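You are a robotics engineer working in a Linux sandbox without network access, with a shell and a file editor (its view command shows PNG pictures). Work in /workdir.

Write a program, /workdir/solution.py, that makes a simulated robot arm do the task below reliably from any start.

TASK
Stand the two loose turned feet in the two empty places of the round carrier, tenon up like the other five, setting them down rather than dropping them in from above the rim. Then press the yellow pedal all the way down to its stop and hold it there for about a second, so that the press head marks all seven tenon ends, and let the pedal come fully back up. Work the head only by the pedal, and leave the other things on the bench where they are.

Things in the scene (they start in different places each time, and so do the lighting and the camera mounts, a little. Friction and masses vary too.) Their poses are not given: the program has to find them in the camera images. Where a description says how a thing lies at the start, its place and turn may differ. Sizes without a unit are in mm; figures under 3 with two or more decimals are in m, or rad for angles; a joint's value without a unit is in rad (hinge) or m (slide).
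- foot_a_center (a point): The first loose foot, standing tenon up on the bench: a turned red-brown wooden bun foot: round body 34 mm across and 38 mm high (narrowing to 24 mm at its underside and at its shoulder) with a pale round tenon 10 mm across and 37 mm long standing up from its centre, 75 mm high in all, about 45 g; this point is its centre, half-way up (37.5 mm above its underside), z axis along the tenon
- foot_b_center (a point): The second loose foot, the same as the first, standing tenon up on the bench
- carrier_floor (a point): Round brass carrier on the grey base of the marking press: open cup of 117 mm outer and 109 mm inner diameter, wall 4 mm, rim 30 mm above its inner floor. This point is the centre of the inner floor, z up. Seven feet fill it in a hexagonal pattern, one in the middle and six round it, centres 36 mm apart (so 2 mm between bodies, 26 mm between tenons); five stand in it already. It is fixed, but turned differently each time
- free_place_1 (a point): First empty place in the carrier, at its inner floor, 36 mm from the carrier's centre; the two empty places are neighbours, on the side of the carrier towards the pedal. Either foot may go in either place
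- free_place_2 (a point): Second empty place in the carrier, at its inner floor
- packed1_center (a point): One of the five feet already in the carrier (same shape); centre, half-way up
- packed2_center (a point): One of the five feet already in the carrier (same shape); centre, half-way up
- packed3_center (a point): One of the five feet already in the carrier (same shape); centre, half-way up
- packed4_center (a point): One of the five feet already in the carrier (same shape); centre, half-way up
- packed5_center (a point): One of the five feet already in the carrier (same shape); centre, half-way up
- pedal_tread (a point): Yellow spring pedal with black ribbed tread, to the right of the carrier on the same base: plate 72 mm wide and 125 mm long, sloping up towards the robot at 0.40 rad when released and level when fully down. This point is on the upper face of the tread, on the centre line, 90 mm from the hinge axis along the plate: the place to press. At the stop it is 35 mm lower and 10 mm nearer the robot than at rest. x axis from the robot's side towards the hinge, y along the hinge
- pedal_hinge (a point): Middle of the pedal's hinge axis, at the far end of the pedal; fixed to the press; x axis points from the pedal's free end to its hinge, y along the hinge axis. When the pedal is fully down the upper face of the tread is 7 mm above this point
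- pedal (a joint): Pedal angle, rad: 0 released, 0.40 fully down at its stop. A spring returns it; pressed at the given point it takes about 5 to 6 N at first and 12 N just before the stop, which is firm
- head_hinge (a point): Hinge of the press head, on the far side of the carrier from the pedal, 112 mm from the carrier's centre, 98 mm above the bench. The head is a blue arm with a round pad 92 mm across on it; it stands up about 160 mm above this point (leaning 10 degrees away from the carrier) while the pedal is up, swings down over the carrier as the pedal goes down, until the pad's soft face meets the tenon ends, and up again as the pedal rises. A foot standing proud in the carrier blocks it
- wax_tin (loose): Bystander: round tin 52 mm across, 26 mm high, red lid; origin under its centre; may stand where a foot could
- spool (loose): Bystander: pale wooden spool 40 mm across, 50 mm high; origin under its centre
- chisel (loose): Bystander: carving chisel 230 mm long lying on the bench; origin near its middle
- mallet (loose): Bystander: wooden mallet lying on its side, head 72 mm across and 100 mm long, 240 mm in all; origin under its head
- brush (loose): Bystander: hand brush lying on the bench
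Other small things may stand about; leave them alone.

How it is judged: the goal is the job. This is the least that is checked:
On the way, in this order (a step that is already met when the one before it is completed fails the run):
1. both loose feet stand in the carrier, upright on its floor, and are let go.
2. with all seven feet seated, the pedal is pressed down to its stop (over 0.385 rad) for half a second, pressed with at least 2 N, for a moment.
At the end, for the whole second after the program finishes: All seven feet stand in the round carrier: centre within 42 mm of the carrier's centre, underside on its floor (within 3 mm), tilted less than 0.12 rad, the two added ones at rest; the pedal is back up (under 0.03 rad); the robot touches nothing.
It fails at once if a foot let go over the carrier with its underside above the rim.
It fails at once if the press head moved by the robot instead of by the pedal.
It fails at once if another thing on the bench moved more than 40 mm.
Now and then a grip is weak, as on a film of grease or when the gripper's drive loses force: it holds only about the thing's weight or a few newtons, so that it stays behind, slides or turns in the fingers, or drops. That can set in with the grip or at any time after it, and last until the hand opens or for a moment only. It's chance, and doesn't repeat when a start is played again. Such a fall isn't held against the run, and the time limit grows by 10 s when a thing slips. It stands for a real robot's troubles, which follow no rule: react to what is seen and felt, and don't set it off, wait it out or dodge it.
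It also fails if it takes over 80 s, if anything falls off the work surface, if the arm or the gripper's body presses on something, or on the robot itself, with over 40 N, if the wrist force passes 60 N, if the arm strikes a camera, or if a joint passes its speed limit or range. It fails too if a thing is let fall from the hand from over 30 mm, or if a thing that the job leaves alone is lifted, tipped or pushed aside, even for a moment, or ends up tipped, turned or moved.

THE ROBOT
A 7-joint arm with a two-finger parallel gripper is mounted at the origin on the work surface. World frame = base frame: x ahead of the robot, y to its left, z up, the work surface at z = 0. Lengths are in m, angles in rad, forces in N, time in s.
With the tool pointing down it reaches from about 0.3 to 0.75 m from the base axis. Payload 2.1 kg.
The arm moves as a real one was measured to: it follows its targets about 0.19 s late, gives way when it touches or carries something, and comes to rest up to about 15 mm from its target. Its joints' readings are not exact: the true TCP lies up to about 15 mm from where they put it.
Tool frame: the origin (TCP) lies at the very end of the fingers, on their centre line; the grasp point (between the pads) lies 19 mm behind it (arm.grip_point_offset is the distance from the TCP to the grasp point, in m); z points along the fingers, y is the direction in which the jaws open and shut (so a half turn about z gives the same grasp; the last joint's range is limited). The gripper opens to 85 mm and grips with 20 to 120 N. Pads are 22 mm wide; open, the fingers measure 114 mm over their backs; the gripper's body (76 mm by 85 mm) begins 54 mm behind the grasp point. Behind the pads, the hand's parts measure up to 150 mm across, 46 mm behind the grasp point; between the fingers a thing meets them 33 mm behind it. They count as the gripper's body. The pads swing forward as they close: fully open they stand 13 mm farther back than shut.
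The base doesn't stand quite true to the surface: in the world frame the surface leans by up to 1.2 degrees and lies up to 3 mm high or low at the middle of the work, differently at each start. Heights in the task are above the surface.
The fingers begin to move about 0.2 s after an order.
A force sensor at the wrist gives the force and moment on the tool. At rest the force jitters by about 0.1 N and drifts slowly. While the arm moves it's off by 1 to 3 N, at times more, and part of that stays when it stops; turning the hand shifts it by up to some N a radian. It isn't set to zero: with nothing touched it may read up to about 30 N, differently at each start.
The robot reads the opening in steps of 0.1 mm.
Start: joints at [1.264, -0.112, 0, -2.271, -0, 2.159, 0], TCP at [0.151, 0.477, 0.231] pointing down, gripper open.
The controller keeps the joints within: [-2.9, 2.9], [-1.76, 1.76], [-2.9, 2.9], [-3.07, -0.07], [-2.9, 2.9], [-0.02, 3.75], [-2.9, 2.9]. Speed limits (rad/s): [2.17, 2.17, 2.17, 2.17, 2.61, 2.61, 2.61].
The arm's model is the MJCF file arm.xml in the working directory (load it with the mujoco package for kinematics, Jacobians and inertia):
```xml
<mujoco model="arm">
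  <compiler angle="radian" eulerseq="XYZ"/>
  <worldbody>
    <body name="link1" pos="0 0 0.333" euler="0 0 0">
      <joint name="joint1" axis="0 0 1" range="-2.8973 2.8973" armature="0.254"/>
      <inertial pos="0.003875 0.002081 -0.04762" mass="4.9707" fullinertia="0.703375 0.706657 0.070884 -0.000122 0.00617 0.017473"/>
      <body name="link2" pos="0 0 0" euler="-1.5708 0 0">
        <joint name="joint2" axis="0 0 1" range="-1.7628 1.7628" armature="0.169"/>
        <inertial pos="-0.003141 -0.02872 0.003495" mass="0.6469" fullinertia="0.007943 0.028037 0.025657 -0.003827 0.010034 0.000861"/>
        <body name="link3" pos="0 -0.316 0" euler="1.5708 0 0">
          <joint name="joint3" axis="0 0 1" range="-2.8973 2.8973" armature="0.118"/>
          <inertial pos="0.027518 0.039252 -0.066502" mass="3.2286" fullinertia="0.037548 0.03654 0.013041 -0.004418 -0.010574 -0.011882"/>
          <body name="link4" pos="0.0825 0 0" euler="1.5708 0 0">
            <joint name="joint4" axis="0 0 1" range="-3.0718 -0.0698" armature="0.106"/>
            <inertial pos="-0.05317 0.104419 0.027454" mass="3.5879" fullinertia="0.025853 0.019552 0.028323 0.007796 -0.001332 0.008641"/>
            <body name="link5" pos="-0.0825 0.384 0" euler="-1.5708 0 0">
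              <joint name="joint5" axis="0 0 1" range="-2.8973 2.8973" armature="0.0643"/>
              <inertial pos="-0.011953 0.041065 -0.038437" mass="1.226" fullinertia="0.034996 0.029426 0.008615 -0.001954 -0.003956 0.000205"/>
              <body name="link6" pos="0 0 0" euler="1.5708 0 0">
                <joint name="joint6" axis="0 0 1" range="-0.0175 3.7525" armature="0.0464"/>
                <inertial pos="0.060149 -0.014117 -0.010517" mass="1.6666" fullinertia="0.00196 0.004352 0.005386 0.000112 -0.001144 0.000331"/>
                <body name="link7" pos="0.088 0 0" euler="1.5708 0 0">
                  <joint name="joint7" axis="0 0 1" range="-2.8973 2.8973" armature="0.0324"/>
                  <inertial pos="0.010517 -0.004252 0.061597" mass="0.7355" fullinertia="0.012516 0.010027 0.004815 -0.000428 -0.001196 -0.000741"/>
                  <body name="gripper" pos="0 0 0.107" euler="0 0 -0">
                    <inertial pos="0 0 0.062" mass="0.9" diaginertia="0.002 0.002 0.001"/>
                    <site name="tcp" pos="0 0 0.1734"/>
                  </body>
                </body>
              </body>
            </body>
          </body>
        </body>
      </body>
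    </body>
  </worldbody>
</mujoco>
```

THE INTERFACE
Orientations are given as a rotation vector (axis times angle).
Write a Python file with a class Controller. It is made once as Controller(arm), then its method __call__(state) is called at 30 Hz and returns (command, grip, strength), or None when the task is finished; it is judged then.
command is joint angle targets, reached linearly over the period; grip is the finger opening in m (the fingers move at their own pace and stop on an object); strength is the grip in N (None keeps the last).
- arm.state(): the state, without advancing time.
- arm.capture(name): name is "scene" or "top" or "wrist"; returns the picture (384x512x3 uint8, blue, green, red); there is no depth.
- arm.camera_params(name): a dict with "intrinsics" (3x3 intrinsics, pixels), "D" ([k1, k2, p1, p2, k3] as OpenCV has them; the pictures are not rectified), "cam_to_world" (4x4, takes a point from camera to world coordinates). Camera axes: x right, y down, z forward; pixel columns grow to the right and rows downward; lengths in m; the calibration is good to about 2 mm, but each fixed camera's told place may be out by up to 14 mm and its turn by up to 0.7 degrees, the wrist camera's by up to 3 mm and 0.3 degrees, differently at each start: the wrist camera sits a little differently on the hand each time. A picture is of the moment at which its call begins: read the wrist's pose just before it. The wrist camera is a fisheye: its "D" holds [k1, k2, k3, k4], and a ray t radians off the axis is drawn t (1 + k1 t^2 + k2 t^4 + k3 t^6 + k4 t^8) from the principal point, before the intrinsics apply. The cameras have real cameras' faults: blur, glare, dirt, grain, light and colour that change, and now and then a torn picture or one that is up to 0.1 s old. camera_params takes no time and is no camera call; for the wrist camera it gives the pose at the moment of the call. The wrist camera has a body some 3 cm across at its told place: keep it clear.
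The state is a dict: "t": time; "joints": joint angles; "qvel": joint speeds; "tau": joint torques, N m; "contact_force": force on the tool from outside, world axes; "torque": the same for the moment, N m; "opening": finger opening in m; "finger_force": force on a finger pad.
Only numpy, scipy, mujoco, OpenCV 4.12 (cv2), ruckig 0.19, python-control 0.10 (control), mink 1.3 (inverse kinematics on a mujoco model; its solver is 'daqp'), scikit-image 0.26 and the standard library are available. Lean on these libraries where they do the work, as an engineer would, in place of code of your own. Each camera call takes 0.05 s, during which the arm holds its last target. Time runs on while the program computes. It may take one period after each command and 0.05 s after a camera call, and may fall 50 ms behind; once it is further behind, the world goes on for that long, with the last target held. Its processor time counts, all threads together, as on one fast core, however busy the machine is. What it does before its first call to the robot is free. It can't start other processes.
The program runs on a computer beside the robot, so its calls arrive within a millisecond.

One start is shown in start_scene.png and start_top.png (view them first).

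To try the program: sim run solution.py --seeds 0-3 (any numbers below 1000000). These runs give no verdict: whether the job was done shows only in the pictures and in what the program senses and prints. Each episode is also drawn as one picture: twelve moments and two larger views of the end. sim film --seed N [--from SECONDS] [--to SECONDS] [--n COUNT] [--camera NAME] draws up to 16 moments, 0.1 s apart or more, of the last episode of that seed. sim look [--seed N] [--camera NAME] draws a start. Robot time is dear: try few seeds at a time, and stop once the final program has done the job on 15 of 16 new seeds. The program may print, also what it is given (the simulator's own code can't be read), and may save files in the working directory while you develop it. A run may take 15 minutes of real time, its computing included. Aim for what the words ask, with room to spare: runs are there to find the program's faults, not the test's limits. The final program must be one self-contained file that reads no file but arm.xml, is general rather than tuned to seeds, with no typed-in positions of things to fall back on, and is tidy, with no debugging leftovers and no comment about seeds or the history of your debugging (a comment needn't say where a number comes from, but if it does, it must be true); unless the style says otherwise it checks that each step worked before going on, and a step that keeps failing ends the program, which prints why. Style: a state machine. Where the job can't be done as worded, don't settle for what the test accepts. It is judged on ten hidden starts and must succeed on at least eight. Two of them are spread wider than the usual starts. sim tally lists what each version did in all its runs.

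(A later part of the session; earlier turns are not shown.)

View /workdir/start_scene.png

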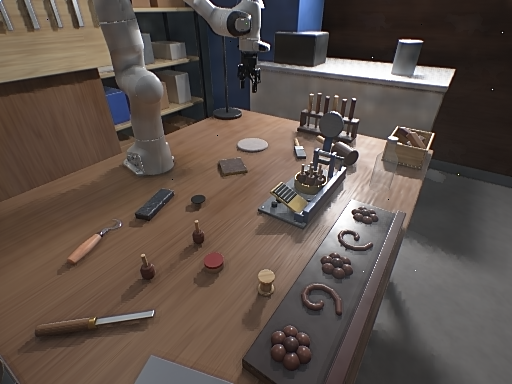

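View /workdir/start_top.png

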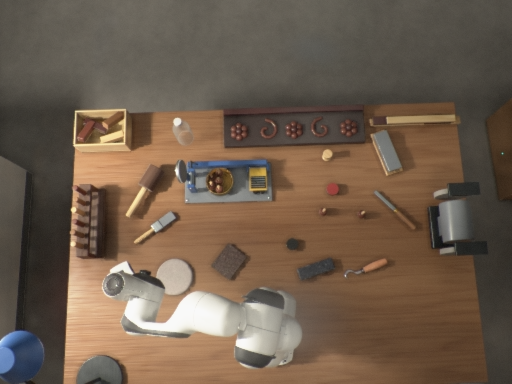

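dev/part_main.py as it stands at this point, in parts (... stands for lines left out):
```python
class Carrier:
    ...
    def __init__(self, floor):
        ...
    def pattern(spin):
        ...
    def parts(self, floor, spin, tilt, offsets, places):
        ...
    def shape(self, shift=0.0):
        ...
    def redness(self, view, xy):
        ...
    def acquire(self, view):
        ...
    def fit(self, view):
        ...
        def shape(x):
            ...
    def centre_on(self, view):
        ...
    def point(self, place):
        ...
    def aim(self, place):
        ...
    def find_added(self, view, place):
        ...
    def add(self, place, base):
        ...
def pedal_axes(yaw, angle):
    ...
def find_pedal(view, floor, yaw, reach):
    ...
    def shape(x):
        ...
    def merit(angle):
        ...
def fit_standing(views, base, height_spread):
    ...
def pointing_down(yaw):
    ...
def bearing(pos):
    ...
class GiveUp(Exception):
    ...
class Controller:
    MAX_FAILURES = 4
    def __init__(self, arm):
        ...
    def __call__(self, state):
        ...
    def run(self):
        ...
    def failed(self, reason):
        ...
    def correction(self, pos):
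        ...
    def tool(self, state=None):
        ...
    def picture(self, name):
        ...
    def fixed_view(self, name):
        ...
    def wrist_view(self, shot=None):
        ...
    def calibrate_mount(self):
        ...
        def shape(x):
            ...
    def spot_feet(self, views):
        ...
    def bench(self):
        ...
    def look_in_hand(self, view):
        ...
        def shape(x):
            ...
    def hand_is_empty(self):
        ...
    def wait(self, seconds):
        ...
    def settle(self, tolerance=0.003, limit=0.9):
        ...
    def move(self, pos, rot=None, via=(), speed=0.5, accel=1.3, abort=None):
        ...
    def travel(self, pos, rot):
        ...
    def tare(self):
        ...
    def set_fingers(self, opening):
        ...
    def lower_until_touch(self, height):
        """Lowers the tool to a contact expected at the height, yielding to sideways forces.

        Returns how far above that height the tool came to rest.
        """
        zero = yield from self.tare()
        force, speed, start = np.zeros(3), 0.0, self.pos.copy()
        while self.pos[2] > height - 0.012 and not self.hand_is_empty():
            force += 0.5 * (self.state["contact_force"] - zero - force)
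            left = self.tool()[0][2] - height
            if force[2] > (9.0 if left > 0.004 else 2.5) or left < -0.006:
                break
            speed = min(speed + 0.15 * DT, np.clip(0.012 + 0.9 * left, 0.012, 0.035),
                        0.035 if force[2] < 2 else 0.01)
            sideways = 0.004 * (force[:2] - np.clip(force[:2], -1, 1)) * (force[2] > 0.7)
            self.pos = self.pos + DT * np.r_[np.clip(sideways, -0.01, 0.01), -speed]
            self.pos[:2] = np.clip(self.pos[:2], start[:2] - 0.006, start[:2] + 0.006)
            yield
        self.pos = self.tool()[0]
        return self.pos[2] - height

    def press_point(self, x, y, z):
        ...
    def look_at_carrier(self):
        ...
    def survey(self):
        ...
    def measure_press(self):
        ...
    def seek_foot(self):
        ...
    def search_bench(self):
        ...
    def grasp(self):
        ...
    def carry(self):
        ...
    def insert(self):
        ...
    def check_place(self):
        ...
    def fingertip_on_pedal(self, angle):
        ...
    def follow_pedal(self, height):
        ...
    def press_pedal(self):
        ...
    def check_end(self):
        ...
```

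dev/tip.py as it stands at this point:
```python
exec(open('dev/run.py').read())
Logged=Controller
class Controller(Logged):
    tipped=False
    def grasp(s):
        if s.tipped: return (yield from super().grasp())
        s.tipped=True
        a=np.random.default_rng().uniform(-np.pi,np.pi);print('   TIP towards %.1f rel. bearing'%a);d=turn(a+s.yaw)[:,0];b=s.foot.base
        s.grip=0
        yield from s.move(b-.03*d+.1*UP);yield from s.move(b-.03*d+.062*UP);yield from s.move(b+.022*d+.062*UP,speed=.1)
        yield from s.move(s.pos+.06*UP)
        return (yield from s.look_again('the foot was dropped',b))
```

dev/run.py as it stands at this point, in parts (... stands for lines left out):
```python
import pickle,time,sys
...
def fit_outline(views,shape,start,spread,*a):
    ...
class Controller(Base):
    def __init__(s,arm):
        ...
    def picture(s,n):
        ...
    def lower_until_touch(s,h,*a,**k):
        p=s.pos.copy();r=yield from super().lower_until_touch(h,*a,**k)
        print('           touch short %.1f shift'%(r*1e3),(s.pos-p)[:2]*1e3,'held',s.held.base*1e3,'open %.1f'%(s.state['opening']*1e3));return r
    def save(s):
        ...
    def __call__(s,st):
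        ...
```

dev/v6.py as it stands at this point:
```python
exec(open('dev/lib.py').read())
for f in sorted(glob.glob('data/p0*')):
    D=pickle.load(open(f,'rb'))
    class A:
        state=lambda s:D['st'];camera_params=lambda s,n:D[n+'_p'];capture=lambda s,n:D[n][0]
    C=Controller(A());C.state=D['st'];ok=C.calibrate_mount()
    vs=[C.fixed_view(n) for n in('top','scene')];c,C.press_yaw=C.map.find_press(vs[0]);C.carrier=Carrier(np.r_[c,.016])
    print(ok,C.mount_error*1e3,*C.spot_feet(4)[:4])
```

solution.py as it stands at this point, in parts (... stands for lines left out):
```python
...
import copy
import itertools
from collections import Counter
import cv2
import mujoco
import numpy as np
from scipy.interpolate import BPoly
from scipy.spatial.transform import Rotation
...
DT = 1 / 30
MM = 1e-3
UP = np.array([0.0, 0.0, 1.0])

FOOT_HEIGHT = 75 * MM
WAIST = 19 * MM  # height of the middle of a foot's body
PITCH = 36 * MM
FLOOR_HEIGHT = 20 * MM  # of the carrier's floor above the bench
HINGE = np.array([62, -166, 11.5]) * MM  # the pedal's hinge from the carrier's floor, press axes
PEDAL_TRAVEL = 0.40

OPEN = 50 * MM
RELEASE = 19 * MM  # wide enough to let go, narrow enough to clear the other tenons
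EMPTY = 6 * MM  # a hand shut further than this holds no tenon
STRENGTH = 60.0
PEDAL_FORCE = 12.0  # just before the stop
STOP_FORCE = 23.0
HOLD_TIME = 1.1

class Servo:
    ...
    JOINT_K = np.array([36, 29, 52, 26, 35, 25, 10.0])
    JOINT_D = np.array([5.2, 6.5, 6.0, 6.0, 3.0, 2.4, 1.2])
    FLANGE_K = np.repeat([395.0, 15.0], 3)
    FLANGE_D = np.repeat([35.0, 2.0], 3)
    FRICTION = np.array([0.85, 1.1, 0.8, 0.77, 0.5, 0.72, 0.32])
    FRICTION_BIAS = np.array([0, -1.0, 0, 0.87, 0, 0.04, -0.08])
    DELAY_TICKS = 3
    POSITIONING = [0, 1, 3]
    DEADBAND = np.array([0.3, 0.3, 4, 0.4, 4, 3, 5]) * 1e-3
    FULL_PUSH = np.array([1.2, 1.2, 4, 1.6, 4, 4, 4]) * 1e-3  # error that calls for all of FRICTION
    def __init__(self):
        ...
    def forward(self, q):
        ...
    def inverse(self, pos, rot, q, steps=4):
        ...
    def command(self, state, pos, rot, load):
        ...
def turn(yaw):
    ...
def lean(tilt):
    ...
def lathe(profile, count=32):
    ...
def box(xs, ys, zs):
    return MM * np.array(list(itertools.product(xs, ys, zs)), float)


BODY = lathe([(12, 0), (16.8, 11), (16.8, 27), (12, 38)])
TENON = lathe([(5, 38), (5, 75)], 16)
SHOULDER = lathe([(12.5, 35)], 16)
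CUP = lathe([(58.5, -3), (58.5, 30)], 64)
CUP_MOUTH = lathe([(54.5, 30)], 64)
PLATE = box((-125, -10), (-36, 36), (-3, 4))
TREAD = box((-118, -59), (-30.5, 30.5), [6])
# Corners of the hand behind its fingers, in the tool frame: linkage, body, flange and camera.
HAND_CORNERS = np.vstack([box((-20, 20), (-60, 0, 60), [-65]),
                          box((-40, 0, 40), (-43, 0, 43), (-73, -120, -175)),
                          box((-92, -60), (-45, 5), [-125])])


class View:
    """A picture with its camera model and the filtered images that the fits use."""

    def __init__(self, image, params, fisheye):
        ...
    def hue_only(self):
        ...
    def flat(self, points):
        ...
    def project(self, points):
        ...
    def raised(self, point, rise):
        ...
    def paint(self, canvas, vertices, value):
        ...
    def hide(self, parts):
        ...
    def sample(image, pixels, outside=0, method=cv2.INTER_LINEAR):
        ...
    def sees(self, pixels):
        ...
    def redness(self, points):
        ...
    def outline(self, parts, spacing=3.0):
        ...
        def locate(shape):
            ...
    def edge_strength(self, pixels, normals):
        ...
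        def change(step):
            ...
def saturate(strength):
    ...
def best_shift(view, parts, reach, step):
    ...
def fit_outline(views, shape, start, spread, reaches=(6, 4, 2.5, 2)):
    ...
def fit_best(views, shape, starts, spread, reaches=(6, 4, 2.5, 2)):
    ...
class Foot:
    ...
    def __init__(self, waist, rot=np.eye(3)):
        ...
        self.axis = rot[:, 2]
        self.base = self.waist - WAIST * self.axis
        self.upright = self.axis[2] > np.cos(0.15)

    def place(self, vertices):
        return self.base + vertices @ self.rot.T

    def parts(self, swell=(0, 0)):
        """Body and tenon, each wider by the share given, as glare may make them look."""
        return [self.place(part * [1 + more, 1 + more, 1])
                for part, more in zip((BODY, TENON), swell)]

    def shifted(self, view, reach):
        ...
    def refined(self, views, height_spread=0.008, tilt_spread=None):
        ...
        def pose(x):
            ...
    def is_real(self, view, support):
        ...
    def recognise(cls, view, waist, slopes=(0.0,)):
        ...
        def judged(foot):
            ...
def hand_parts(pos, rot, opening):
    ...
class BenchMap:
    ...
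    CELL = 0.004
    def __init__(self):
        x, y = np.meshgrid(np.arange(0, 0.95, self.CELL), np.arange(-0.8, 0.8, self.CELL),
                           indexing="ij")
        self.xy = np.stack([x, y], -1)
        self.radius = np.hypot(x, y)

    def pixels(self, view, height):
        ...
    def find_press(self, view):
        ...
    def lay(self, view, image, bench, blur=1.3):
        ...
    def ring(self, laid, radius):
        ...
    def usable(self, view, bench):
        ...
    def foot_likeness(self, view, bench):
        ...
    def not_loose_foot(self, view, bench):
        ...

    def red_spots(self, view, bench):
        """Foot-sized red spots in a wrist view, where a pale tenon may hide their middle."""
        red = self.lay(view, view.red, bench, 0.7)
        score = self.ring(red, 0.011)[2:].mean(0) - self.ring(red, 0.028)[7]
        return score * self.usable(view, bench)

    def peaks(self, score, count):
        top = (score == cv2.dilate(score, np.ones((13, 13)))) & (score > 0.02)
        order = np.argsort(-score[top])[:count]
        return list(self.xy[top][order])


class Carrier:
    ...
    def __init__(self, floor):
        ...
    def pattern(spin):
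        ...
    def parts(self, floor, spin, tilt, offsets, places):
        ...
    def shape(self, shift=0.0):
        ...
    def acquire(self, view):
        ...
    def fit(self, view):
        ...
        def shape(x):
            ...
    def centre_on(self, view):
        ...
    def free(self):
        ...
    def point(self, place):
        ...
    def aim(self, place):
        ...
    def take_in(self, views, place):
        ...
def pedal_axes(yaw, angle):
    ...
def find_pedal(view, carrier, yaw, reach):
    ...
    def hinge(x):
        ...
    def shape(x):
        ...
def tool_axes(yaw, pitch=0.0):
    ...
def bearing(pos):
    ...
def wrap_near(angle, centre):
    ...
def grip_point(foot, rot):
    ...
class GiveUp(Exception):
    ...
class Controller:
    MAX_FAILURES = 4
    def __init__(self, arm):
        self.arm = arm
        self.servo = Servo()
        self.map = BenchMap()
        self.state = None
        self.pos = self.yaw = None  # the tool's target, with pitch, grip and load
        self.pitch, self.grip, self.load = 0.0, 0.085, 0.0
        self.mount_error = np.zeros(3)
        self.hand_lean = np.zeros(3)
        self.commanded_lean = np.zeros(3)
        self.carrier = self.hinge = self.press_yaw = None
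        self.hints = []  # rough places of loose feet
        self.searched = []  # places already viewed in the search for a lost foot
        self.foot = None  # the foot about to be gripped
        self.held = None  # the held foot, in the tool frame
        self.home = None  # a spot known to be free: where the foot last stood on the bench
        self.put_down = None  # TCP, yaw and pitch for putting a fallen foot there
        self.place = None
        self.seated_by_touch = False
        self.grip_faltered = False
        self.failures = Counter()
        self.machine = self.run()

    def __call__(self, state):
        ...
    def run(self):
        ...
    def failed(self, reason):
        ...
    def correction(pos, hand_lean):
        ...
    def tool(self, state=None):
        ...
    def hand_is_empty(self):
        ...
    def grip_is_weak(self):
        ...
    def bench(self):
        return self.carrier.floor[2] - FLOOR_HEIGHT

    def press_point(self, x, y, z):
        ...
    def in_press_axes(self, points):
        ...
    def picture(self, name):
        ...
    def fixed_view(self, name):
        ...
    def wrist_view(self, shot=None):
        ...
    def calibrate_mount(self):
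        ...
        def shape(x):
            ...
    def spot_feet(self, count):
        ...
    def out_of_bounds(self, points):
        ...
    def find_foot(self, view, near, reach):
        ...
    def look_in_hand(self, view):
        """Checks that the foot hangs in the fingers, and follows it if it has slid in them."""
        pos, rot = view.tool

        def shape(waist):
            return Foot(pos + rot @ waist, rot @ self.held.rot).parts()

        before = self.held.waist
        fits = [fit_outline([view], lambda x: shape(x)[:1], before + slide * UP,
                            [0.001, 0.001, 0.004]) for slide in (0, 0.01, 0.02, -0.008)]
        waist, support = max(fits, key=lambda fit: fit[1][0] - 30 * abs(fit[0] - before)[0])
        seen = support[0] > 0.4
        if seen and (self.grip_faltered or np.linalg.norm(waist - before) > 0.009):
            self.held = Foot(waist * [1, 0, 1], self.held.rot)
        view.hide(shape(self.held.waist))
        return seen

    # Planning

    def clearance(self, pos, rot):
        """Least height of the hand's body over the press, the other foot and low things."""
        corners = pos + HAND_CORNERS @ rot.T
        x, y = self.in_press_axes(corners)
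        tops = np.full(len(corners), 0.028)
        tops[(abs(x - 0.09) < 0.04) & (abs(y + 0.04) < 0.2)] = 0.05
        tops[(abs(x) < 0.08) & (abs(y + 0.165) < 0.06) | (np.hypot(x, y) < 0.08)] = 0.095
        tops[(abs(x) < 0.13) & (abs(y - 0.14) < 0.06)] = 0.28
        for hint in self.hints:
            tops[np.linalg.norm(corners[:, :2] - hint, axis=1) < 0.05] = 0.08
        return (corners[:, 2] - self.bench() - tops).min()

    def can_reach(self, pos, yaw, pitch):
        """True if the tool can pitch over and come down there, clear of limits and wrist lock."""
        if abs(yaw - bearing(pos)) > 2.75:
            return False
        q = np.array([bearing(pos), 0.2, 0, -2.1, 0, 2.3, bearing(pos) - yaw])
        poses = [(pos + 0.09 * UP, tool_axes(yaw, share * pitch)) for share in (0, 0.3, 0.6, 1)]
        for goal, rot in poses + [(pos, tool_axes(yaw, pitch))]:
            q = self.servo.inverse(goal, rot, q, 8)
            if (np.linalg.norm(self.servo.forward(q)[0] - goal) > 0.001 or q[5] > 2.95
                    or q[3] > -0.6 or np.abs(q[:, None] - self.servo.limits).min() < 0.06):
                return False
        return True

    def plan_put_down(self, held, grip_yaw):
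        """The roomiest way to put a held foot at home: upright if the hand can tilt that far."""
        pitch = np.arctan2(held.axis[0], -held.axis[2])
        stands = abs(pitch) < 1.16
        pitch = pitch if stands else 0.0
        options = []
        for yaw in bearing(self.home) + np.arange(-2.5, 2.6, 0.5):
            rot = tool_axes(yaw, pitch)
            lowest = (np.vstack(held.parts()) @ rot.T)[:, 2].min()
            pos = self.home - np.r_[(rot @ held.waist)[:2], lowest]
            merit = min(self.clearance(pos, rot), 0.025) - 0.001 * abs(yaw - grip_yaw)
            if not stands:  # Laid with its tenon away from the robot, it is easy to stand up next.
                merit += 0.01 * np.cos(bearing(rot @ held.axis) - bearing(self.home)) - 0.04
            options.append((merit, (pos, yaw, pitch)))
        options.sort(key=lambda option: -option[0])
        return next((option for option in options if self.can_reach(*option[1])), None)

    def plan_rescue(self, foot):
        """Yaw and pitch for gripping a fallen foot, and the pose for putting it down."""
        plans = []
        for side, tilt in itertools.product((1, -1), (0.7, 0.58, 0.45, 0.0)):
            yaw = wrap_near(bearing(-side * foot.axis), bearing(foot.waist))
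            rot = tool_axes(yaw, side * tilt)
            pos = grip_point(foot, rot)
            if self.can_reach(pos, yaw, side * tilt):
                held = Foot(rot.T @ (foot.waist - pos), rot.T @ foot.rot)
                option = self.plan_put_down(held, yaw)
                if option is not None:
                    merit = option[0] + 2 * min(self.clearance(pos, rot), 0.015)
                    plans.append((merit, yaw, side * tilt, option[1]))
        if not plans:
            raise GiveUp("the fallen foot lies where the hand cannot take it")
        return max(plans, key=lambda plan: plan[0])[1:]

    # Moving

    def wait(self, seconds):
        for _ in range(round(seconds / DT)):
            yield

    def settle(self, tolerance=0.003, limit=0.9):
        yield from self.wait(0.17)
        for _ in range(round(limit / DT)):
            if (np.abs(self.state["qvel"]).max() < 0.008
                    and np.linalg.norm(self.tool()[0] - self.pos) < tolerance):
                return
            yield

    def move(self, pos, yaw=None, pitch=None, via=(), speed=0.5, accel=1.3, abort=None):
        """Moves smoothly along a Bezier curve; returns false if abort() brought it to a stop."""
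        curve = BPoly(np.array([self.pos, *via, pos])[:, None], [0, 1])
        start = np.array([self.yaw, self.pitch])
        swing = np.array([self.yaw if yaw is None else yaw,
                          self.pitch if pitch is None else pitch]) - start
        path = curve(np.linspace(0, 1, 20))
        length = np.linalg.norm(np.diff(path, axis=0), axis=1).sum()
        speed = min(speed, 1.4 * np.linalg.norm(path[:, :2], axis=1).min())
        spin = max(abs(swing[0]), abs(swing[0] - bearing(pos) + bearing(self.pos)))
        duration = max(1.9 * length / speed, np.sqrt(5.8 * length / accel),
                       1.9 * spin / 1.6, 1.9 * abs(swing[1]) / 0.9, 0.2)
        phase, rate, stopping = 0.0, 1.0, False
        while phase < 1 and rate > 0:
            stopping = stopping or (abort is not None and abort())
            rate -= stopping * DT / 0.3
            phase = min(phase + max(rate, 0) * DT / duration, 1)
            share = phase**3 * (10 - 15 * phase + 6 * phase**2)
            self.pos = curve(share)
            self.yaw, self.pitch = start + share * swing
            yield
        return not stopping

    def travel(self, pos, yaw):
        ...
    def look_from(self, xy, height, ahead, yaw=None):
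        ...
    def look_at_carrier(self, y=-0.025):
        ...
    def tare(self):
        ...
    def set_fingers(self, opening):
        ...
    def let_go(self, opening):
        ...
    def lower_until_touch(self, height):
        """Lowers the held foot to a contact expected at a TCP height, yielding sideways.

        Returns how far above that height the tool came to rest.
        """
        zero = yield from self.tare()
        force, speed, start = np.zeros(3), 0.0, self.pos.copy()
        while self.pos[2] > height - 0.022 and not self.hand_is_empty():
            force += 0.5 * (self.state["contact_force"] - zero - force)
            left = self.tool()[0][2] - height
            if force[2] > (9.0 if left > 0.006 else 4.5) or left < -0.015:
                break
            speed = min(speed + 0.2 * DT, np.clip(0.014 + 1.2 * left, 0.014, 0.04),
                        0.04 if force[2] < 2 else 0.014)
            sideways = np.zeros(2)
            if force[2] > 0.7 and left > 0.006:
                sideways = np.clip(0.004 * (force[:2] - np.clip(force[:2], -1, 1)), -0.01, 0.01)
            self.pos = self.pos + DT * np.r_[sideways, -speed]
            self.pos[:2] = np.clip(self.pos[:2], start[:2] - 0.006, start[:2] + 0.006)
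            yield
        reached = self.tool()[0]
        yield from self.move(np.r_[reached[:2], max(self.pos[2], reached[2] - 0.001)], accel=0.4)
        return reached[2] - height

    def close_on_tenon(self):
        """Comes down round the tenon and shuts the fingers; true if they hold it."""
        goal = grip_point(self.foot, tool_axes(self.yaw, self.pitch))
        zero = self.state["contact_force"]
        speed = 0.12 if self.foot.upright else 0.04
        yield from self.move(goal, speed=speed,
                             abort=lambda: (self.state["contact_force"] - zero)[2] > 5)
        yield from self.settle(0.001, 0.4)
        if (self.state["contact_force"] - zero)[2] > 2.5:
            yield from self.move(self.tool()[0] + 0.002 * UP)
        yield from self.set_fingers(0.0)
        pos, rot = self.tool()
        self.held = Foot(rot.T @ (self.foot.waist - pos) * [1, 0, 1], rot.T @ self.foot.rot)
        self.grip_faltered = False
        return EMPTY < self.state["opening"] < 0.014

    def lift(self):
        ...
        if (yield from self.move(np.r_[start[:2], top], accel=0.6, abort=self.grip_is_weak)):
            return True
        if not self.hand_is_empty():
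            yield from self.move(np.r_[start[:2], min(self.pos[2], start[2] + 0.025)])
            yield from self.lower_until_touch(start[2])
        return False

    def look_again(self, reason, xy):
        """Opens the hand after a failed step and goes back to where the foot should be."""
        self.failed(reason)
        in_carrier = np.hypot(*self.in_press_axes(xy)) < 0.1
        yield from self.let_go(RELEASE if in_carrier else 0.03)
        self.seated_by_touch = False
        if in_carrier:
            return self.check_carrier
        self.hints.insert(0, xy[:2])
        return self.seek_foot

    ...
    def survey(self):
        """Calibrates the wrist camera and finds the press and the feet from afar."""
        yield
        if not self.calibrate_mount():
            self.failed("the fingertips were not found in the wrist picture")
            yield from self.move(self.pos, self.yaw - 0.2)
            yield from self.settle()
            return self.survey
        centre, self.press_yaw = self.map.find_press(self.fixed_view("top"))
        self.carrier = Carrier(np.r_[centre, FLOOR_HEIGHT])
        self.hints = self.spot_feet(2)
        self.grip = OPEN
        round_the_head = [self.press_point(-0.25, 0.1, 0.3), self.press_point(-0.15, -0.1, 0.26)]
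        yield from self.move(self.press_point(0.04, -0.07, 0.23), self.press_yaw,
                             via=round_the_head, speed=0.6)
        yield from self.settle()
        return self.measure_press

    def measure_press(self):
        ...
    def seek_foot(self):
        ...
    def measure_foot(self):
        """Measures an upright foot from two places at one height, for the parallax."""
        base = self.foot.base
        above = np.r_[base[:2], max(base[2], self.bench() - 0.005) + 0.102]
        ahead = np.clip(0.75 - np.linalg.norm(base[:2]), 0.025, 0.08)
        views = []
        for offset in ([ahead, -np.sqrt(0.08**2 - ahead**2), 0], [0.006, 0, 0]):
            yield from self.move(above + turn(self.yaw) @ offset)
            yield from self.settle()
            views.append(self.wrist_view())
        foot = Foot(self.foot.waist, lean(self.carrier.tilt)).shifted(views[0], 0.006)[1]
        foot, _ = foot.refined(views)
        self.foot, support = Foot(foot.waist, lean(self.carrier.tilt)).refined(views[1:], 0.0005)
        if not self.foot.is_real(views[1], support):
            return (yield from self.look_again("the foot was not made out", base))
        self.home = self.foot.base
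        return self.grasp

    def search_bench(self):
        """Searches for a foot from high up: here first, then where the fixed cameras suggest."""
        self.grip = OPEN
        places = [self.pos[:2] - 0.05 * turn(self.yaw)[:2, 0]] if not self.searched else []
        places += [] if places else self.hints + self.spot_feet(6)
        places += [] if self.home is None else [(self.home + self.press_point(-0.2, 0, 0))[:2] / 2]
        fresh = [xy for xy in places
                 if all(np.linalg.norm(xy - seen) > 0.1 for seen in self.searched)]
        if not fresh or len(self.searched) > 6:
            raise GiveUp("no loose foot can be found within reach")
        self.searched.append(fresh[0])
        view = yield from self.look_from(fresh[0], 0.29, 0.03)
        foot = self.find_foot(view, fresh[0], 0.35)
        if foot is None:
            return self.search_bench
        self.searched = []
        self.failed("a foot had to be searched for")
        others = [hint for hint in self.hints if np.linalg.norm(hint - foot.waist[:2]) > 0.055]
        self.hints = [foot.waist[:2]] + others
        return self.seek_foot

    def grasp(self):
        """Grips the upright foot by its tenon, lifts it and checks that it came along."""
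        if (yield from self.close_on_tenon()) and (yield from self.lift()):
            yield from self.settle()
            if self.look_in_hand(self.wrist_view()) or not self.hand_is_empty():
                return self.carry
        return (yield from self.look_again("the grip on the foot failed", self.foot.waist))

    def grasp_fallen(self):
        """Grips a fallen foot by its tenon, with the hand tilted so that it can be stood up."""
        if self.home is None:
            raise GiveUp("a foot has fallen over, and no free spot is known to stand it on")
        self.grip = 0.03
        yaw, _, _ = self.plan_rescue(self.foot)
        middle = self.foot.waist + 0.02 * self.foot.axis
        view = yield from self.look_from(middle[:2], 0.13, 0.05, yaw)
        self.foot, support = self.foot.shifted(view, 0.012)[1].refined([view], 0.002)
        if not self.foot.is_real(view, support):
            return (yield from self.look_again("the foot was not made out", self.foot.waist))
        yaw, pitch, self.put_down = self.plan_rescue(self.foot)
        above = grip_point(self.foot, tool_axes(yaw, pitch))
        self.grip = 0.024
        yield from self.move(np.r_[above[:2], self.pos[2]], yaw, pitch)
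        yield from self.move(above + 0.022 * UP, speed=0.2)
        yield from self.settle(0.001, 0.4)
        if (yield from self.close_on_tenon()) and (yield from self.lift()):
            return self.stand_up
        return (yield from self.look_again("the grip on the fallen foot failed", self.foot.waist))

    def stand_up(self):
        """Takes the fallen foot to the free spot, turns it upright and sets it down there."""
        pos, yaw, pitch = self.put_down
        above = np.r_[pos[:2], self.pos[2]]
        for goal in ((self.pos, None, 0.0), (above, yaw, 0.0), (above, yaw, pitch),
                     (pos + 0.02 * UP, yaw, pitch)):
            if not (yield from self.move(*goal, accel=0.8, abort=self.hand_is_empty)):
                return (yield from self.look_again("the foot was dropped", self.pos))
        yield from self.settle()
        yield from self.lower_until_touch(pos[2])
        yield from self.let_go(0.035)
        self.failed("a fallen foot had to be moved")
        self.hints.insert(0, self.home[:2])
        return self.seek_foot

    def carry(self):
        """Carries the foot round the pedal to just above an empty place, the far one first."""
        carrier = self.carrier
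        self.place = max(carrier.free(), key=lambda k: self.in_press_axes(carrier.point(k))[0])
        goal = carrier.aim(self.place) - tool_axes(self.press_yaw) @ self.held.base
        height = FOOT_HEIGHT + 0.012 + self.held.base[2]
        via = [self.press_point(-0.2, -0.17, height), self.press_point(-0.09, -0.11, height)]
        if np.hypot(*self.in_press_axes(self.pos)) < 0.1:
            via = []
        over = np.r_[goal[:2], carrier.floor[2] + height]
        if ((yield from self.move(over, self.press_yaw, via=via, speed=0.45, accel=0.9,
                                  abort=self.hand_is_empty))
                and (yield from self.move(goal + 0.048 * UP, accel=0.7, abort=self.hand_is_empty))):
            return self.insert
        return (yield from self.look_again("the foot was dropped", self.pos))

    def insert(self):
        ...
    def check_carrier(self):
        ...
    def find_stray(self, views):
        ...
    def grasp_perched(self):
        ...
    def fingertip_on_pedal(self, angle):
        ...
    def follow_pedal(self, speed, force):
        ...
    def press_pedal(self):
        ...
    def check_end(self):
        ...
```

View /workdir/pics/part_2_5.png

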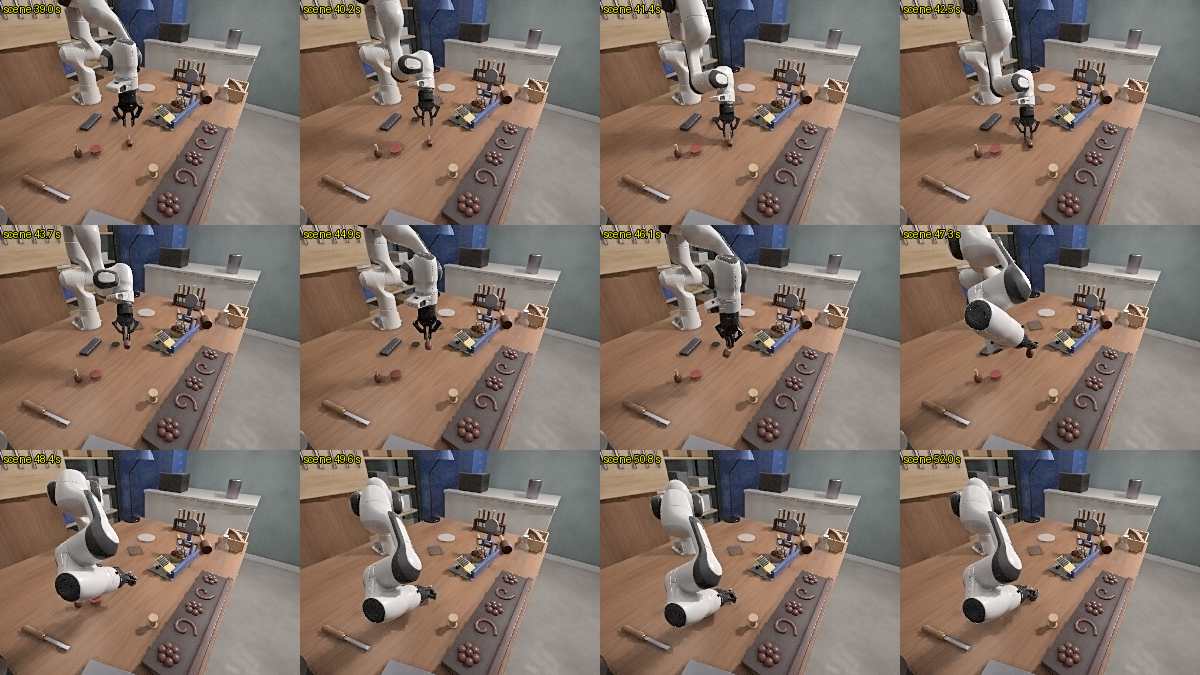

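```bash
cd /workdir; python - <<'E'
exec(open('dev/ed.py').read());e=Ed()
e.rep("linkage, body, flange and camera.","linkage, body, wrist and camera.")
e.rep("(-73, -120, -175)),\n","(-73, -120, -175)),\n                          box((-65, 0, 65), (-65, 0, 65), (-230, -330)),\n")
e.rep("        self.radius = np.hypot(x, y)\n","        self.radius = np.hypot(x, y)\n        self.room = self.tops = None\n")
e.rep("    def peaks(",'''    def chart_things(self, view):
        """Notes each cell's distance from the nearest thing, and a cautious height for things."""
        laid = self.lay(view, view.image, 0.0, 1.0)
        wood = cv2.medianBlur(laid, 75)
        b, g, r = cv2.split(np.log((laid + 12.0) / (wood + 12.0)))
        taken = ((abs(g) > 0.24) | (abs(r - g) > 0.08) | (abs(g - b) > 0.11)).astype(np.uint8)
        self.room = self.CELL * cv2.distanceTransform(1 - taken, cv2.DIST_L2, 5)
        large = cv2.morphologyEx(taken, cv2.MORPH_OPEN, np.ones((20, 20)))
        self.tops = cv2.dilate(np.maximum(0.05 * taken, 0.2 * large), np.ones((11, 11)))

    def cells(self, points):
        index = np.round((points[:, :2] - self.xy[0, 0]) / self.CELL).astype(int)
        return tuple(np.clip(index, 0, np.array(self.radius.shape) - 1).T)

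    def peaks(''')
e.rep('''        centre, self.press_yaw = self.map.find_press(self.fixed_view("top"))
''','''        top = self.fixed_view("top")
        centre, self.press_yaw = self.map.find_press(top)
        self.map.chart_things(top)
''')
e.rep("        self.home = None  # a spot known to be free: where the foot last stood on the bench\n","        self.bench_height = None  # where a foot last stood\n")
e.rep("TCP, yaw and pitch for putting a fallen foot there","TCP, yaw and pitch for putting a fallen foot down again")
e.rep("        return self.carrier.floor[2] - FLOOR_HEIGHT\n","        if self.bench_height is None:\n            return self.carrier.floor[2] - FLOOR_HEIGHT\n        return self.bench_height\n")
e.rep("        self.home = self.foot.base\n","        if self.bench_height is None:\n            self.bench_height = self.foot.base[2]\n")
e.rep("  # where a foot last stood","  # where the first foot stood")
e.span("    def clearance","    # Moving",'''    def clearance(self, pos, rot):
        """Least height of the hand's body over the press and the things on the bench."""
        corners = pos + HAND_CORNERS @ rot.T
        x, y = self.in_press_axes(corners)
        tops = self.map.tops[self.map.cells(corners)]
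        tops[(abs(x) < 0.14) & (abs(y + 0.04) < 0.22)] = 0.02
        tops[(abs(x - 0.09) < 0.04) & (abs(y + 0.04) < 0.2)] = 0.05
        tops[(abs(x) < 0.08) & (abs(y + 0.165) < 0.06) | (np.hypot(x, y) < 0.08)] = 0.095
        tops[(abs(x) < 0.13) & (abs(y - 0.14) < 0.06)] = 0.28
        for hint in self.hints:
            tops[np.linalg.norm(corners[:, :2] - hint, axis=1) < 0.05] = 0.08
        return (corners[:, 2] - self.bench() - tops).min()

    def can_reach(self, pos, yaw, pitch):
        """True if the tool can pitch over and come down there, clear of limits and wrist lock."""
        if abs(yaw - bearing(pos)) > 2.75:
            return False
        q = np.array([bearing(pos), 0.2, 0, -2.1, 0, 2.3, bearing(pos) - yaw])
        high = np.r_[pos[:2], self.carrier.floor[2] + TRAVEL_HEIGHT]
        for goal, share in ((high, 0), (high, 0.35), (high, 0.7), (high, 1), (pos, 1)):
            q = self.servo.inverse(goal, tool_axes(yaw, share * pitch), q, 6)
            if (np.linalg.norm(self.servo.forward(q)[0] - goal) > 0.001 or q[5] > 2.88
                    or q[3] > -0.6 or np.abs(q[:, None] - self.servo.limits).min() < 0.06):
                return False
        return True

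    def free_spot(self, near):
        """A roomy spot of bare bench, close to a place and at an easy reach."""
        merit = (np.minimum(self.map.room, 0.08) - 0.1 * np.linalg.norm(self.map.xy - near, axis=2)
                 - np.maximum(abs(self.map.radius - 0.5) - 0.05, 0))
        merit[self.in_press_axes(self.map.xy)[1] > -0.15] = -np.inf
        return np.r_[self.map.xy[np.unravel_index(merit.argmax(), merit.shape)], self.bench()]

    def plan_put_down(self, held, spot):
        """The roomiest way to put a held foot on a spot: upright if the hand can tilt that far."""
        pitch = np.arctan2(held.axis[0], -held.axis[2])
        stands = abs(pitch) < 1.16
        pitch = pitch if stands else 0.0
        options = []
        for yaw in bearing(spot) + np.arange(-2.4, 2.5, 0.4):
            rot = tool_axes(yaw, pitch)
            lowest = (np.vstack(held.parts()) @ rot.T)[:, 2].min()
            pos = spot - np.r_[(rot @ held.waist)[:2], lowest]
            merit = min(self.clearance(pos, rot), 0.025) - 0.002 * abs(yaw - bearing(spot))
            if not stands:  # Laid with its tenon away from the robot, it is easy to stand up next.
                merit += 0.01 * np.cos(bearing(rot @ held.axis) - bearing(spot)) - 0.04
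            options.append((merit, (pos, yaw, pitch)))
        options.sort(key=lambda option: -option[0])
        return next((option for option in options if self.can_reach(*option[1])), None)

    def plan_rescue(self, foot):
        """Yaw and pitch for gripping a fallen foot, and the pose for putting it down."""
        spot = self.free_spot(foot.waist[:2])
        plans = []
        for side, tilt in itertools.product((1, -1), (0.7, 0.45, 0.0)):
            yaw = wrap_near(bearing(-side * foot.axis), bearing(foot.waist))
            rot = tool_axes(yaw, side * tilt)
            pos = grip_point(foot, rot)
            if self.can_reach(pos, yaw, side * tilt):
                option = self.plan_put_down(foot.seen_from(pos, rot), spot)
                if option is not None:
                    merit = (option[0] + 2 * min(self.clearance(pos, rot), 0.015)
                             - 0.004 * abs(yaw - bearing(pos)))
                    plans.append((merit, yaw, side * tilt, option[1]))
        if not plans:
            raise GiveUp("the fallen foot lies where the hand cannot take it")
        return max(plans, key=lambda plan: plan[0])[1:]

''')
e.rep("    def parts(self, swell",'''    def seen_from(self, pos, rot):
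        """The foot in the frame of a tool whose jaws have shut on it and so centred it."""
        return Foot(rot.T @ (self.waist - pos) * [1, 0, 1], rot.T @ self.rot)

    def levelled(self):
        """A fallen foot that slopes only as much as the fit may err is taken to lie level."""
        if abs(self.axis[2]) > 0.3:
            return self
        return Foot(self.waist, turn(bearing(self.axis)) @ lean([np.pi / 2, 0]))

    def parts(self, swell''')
e.rep("PEDAL_TRAVEL = 0.40\n","PEDAL_TRAVEL = 0.40\nTRAVEL_HEIGHT = 140 * MM  # of the TCP above the carrier's floor: a held foot clears the tenons\nJOINT_SPEED = np.array([1.3, 1.3, 1.3, 1.3, 1.7, 1.7, 1.8])\n")
e.span("        path = curve(np.linspace","        phase, rate",'''        shares = np.linspace(0, 1, 9)
        joints = [self.servo.inverse(self.pos, tool_axes(*start), self.state["joints"])]
        for share in shares[1:]:
            joints.append(self.servo.inverse(curve(share), tool_axes(*(start + share * swing)),
                                             joints[-1]))
        joint_time = (np.abs(np.diff(joints, axis=0)) / JOINT_SPEED).max() / shares[1]
        length = np.linalg.norm(np.diff(curve(shares), axis=0), axis=1).sum()
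        duration = max(1.9 * length / speed, 1.9 * joint_time, np.sqrt(5.8 * length / accel),
                       1.2 * np.sqrt(abs(swing[1])), 0.2)
''')
e.span("    def close_on_tenon","    def look_again",'''    def come_down_round_tenon(self):
        goal = grip_point(self.foot, tool_axes(self.yaw, self.pitch))
        zero = self.state["contact_force"]
        yield from self.move(goal, speed=0.12,
                             abort=lambda: (self.state["contact_force"] - zero)[2] > 6)
        yield from self.settle(0.001, 0.4)

    def feel_for_bench(self):
        """Comes down round a level tenon, taking its height from where the fingers touch."""
        goal = grip_point(self.foot, tool_axes(self.yaw, self.pitch))
        gap = 0.017 - 0.007 * np.cos(self.pitch) - 0.011 * abs(np.sin(self.pitch))
        higher = yield from self.lower_until_touch(goal[2] - gap)
        self.foot = Foot(self.foot.waist + higher * UP, self.foot.rot)
        yield from self.move(goal + higher * UP, speed=0.06)
        yield from self.settle(0.001, 0.2)

    def pick_up(self):
        """Shuts the fingers on the tenon and lifts the foot; true if the grip serves.

        If the grip is weak, or the foot has slid far or may have swung in it, it is put back.
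        """
        yield from self.set_fingers(0.0)
        if not EMPTY < self.state["opening"] < 0.014:
            return False
        self.held, self.grip_faltered = self.foot.seen_from(*self.tool()), False
        start, hang = self.pos.copy(), self.held.base[2]
        top = np.r_[start[:2], self.carrier.floor[2] + TRAVEL_HEIGHT]
        good = yield from self.move(top, accel=0.6, abort=self.grip_is_weak)
        if self.foot.upright and not self.grip_is_weak():
            if not good:
                yield from self.move(top, accel=0.6, abort=self.grip_is_weak)
            yield from self.settle()
            self.look_in_hand(self.wrist_view())
            good = not self.grip_is_weak() and self.held.base[2] < FOOT_HEIGHT - 0.012
        if not good and not self.hand_is_empty():
            lower = self.held.base[2] - hang if self.foot.upright else 0.02
            yield from self.move(np.r_[start[:2], min(self.pos[2], start[2] + lower + 0.02)])
            yield from self.lower_until_touch(start[2] + lower / 2)
        return good

''')
e.rep('''        """Checks that the foot hangs in the fingers, and follows it if it has slid in them."""''','''        """Follows the held foot if it has slid in the fingers, and masks it in the view."""''')
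e.rep('''        seen = support[0] > 0.4
        if seen and (self.grip_faltered or np.linalg.norm(waist - before) > 0.009):''','''        if support[0] > 0.4 and (self.grip_faltered or np.linalg.norm(waist - before) > 0.009):''')
e.rep("        view.hide(shape(self.held.waist))\n        return seen\n","        view.hide(shape(self.held.waist))\n")
e.rep('''        places += [] if self.home is None else [(self.home + self.press_point(-0.2, 0, 0))[:2] / 2]
''','''        places += [self.press_point(-0.12, -0.15, 0)[:2], self.press_point(-0.1, -0.4, 0)[:2]]
''')
e.span("    def grasp(self)","    def carry(",'''    def grasp(self):
        """Grips the upright foot by its tenon, lifts it and checks that it came along."""
        yield from self.come_down_round_tenon()
        if (yield from self.pick_up()):
            return self.carry
        return (yield from self.look_again("the grip on the foot failed", self.foot.waist))

    def grasp_fallen(self):
        """Grips a fallen foot by its tenon, with the hand tilted so that it can be stood up."""
        self.grip = 0.03
        foot = self.foot.levelled()
        yaw, pitch, self.put_down = self.plan_rescue(foot)
        tenon = foot.waist + 0.03 * foot.axis - turn(yaw) @ [0, 0.02, 0]
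        view = yield from self.look_from(tenon[:2], 0.125, 0.065, yaw)
        foot, support = foot.shifted(view, 0.012)[1].refined([view], 0.003, 0.06)
        if not foot.is_real(view, support):
            return (yield from self.look_again("the foot was not made out", self.foot.waist))
        self.foot = foot.levelled()
        yaw = wrap_near(yaw + np.arcsin(np.sin(2 * (bearing(foot.axis) - yaw))) / 2, yaw)
        goal = grip_point(self.foot, tool_axes(yaw, pitch))
        self.grip = 0.024
        yield from self.move(np.r_[goal[:2], self.pos[2]], yaw, pitch)
        yield from self.move(goal + 0.022 * UP, speed=0.25)
        yield from self.settle(0.001, 0.3)
        if abs(self.foot.axis[2]) < 0.01:
            yield from self.feel_for_bench()
        else:
            yield from self.come_down_round_tenon()
        if (yield from self.pick_up()):
            return self.stand_up
        return (yield from self.look_again("the grip on the fallen foot failed", self.foot.waist))

    def stand_up(self):
        """Takes the fallen foot to a free spot, turns it upright if it can, and sets it down."""
        pos, yaw, pitch = self.put_down
        above = np.r_[pos[:2], self.pos[2]]
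        for goal in ((self.pos, None, 0.0), (above, yaw, 0.0), (above, yaw, pitch),
                     (pos + 0.02 * UP, yaw, pitch)):
            if not (yield from self.move(*goal, accel=0.9, abort=self.hand_is_empty)):
                return (yield from self.look_again("the foot was dropped", self.pos))
        yield from self.settle(limit=0.2)
        yield from self.lower_until_touch(pos[2])
        waist = self.pos + tool_axes(yaw, pitch) @ self.held.waist
        return (yield from self.look_again("a fallen foot had to be set down anew", waist))

''')
e.rep("        yaw = wrap_near(yaw + np.arcsin(np.sin(2 * (bearing(foot.axis) - yaw))) / 2, yaw)\n","        yaw = wrap_near(2 * bearing(foot.axis), 2 * yaw) / 2\n")
e.rep("height = FOOT_HEIGHT + 0.012 + self.held.base[2]","height = max(TRAVEL_HEIGHT, FOOT_HEIGHT + 0.008 + self.held.base[2])")
e.rep('''"""Lowers the held foot to a contact''','''"""Lowers the tool to a contact''')
e.save()
e=Ed('dev/run.py');e.rep("s.held.base*1e3","s.held and s.held.base*1e3");e.save()
E
cat > dev/v14.py <<'E'
exec(open('dev/lib.py').read())
ims=[]
for f in sorted(glob.glob('data/p0*'))[:12]:
    D=pickle.load(open(f,'rb'))
    class A:
        state=lambda s:D['st'];camera_params=lambda s,n:D[n+'_p'];capture=lambda s,n:D[n][0]
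    C=Controller(A());C.state=D['st'];top=C.fixed_view('top');c,C.press_yaw=C.map.find_press(top);C.carrier=Carrier(np.r_[c,.022]);C.map.chart_things(top);h=C.spot_feet(2);C.hints=h[1:]
    o=C.map.lay(top,top.image,0,.3);o[C.map.room==0,1]=200;o[C.map.tops>.1,0]=220;s=C.free_spot(h[0]);cv2.circle(o,tuple(int(i[0]) for i in C.map.cells(s[None])[::-1]),8,(255,255,255));ims.append(cv2.resize(o,None,fx=1.3,fy=1.3))
    out=[];t=time.process_time()
    for a in np.arange(-3,3.1,.75):
        ft=Foot(np.r_[h[0],.019],turn(bearing(h[0])+a)@lean([np.pi/2,0]))
        try:y,p,pd=C.plan_rescue(ft);out.append('%.1f/%.1f>%.1f(%d,%d)'%(y-bearing(h[0]),p,pd[2],1e3*C.clearance(grip_point(ft,tool_axes(y,p)),tool_axes(y,p)),1e3*C.clearance(pd[0],tool_axes(*pd[1:]))))
        except GiveUp:out.append('X')
    print('%.2f'%np.linalg.norm(h[0]),*out,'%.2f'%((time.process_time()-t)/9))
sheet(ims,4)
E
python dev/v14.py
```

View /workdir/pics/o.png

```text
0.57 0.1/0.0>0.0(3,24) 0.9/0.7>-0.9(41,59) -1.5/-0.5>1.1(27,25) -0.8/-0.5>1.1(26,25) -0.0/-0.5>1.1(9,25) 0.7/-0.5>1.1(9,25) 1.5/-0.5>1.1(9,25) 2.3/-0.0>0.0(3,24) -0.1/0.0>0.0(25,24) 0.03
0.41 0.1/0.0>0.0(25,74) 0.9/0.5>-1.1(9,45) 1.6/0.7>-0.9(41,29) -0.8/-0.5>1.1(10,25) 0.0/-0.5>1.1(9,25) 0.8/-0.5>1.1(9,25) -1.6/0.7>-0.9(24,29) -0.9/0.5>-1.1(9,45) -0.1/0.0>0.0(25,74) 0.03
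0.62 0.1/0.0>0.0(24,24) -2.2/-0.7>0.9(41,29) -1.5/-0.0>0.0(25,24) -0.7/-0.0>0.0(25,24) 0.0/-0.0>0.0(25,24) 0.8/-0.0>0.0(25,24) 1.5/-0.0>0.0(25,24) 2.2/-0.0>0.0(25,24) -0.1/0.0>0.0(25,24) 0.03
0.58 0.1/0.0>0.0(24,74) 0.9/0.5>-1.1(27,20) 1.6/0.5>-1.1(9,20) -0.8/-0.7>0.9(41,29) 0.0/-0.5>1.1(43,14) 0.8/-0.7>0.9(41,29) -1.6/0.7>-0.9(22,59) -0.9/0.7>-0.9(41,59) -0.1/0.0>0.0(25,74) 0.04
0.51 0.1/0.0>0.0(25,24) 0.9/0.5>-1.1(9,20) 1.6/0.5>-1.1(9,20) -0.8/-0.7>0.9(24,18) -0.0/-0.7>0.9(24,18) -2.4/0.5>-1.1(9,20) 1.5/-0.0>0.0(25,24) -0.9/0.7>-0.9(21,48) -0.1/0.0>0.0(25,24) 0.03
0.69 0.1/0.0>0.0(25,24) 0.9/0.5>-1.1(9,20) -1.5/-0.0>0.0(25,24) -0.7/-0.0>0.0(25,24) 0.0/-0.0>0.0(25,24) 0.8/-0.0>0.0(24,24) -1.6/0.5>-1.1(10,20) -0.9/0.5>-1.1(9,20) -0.1/0.0>0.0(25,24) 0.03
0.63 0.1/0.0>0.0(24,24) 0.9/0.7>-0.9(24,18) -1.5/-0.0>0.0(25,24) -0.8/-0.0>0.0(25,24) -0.0/-0.0>0.0(24,24) 0.7/-0.0>0.0(25,24) 1.5/-0.0>0.0(24,24) 2.3/-0.0>0.0(25,24) -0.1/0.0>0.0(25,24) 0.04
0.54 0.1/0.0>0.0(-5,24) -2.2/-0.0>0.0(-4,24) -1.5/-0.0>0.0(-4,24) 2.4/0.7>-0.9(24,49) 0.0/-0.0>0.0(25,24) -2.4/0.5>-1.1(9,20) -1.6/0.5>-1.1(27,20) -0.9/0.5>-1.1(43,20) -0.1/0.0>0.0(-4,24) 0.04
0.48 0.1/0.0>0.0(25,24) 0.9/0.5>-1.1(10,49) -1.5/-0.5>1.1(26,25) -0.8/-0.5>1.1(27,25) 0.0/-0.5>1.1(43,25) 0.8/-0.5>1.1(43,25) 1.5/-0.5>1.1(27,25) -0.9/0.5>-1.1(10,49) -0.1/0.0>0.0(24,24) 0.03
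0.51 0.1/0.0>0.0(25,32) 0.9/0.7>-0.9(41,29) -1.5/-0.5>1.1(9,25) -0.7/-0.5>1.1(9,25) 0.0/-0.7>0.9(41,29) 0.8/-0.5>1.1(43,25) -1.6/0.7>-0.9(41,29) -0.9/0.7>-0.9(41,29) -0.1/0.0>0.0(25,32) 0.03
0.67 0.1/0.0>0.0(24,24) 0.9/0.5>-1.1(9,44) -1.5/-0.5>1.1(10,25) -0.7/-0.0>0.0(25,24) 0.0/-0.0>0.0(25,24) 0.8/-0.0>0.0(25,24) 1.5/-0.5>1.1(9,25) 2.2/-0.0>0.0(25,24) -0.1/0.0>0.0(24,24) 0.03
0.67 0.1/0.0>0.0(24,74) 0.9/0.5>-1.1(33,45) 1.6/0.7>-0.9(41,49) -0.8/-0.0>0.0(25,74) 0.0/-0.0>0.0(25,74) 0.8/-0.0>0.0(25,74) 1.5/-0.5>1.1(9,25) -0.9/0.7>-0.9(41,49) -0.1/0.0>0.0(24,74) 0.03
```

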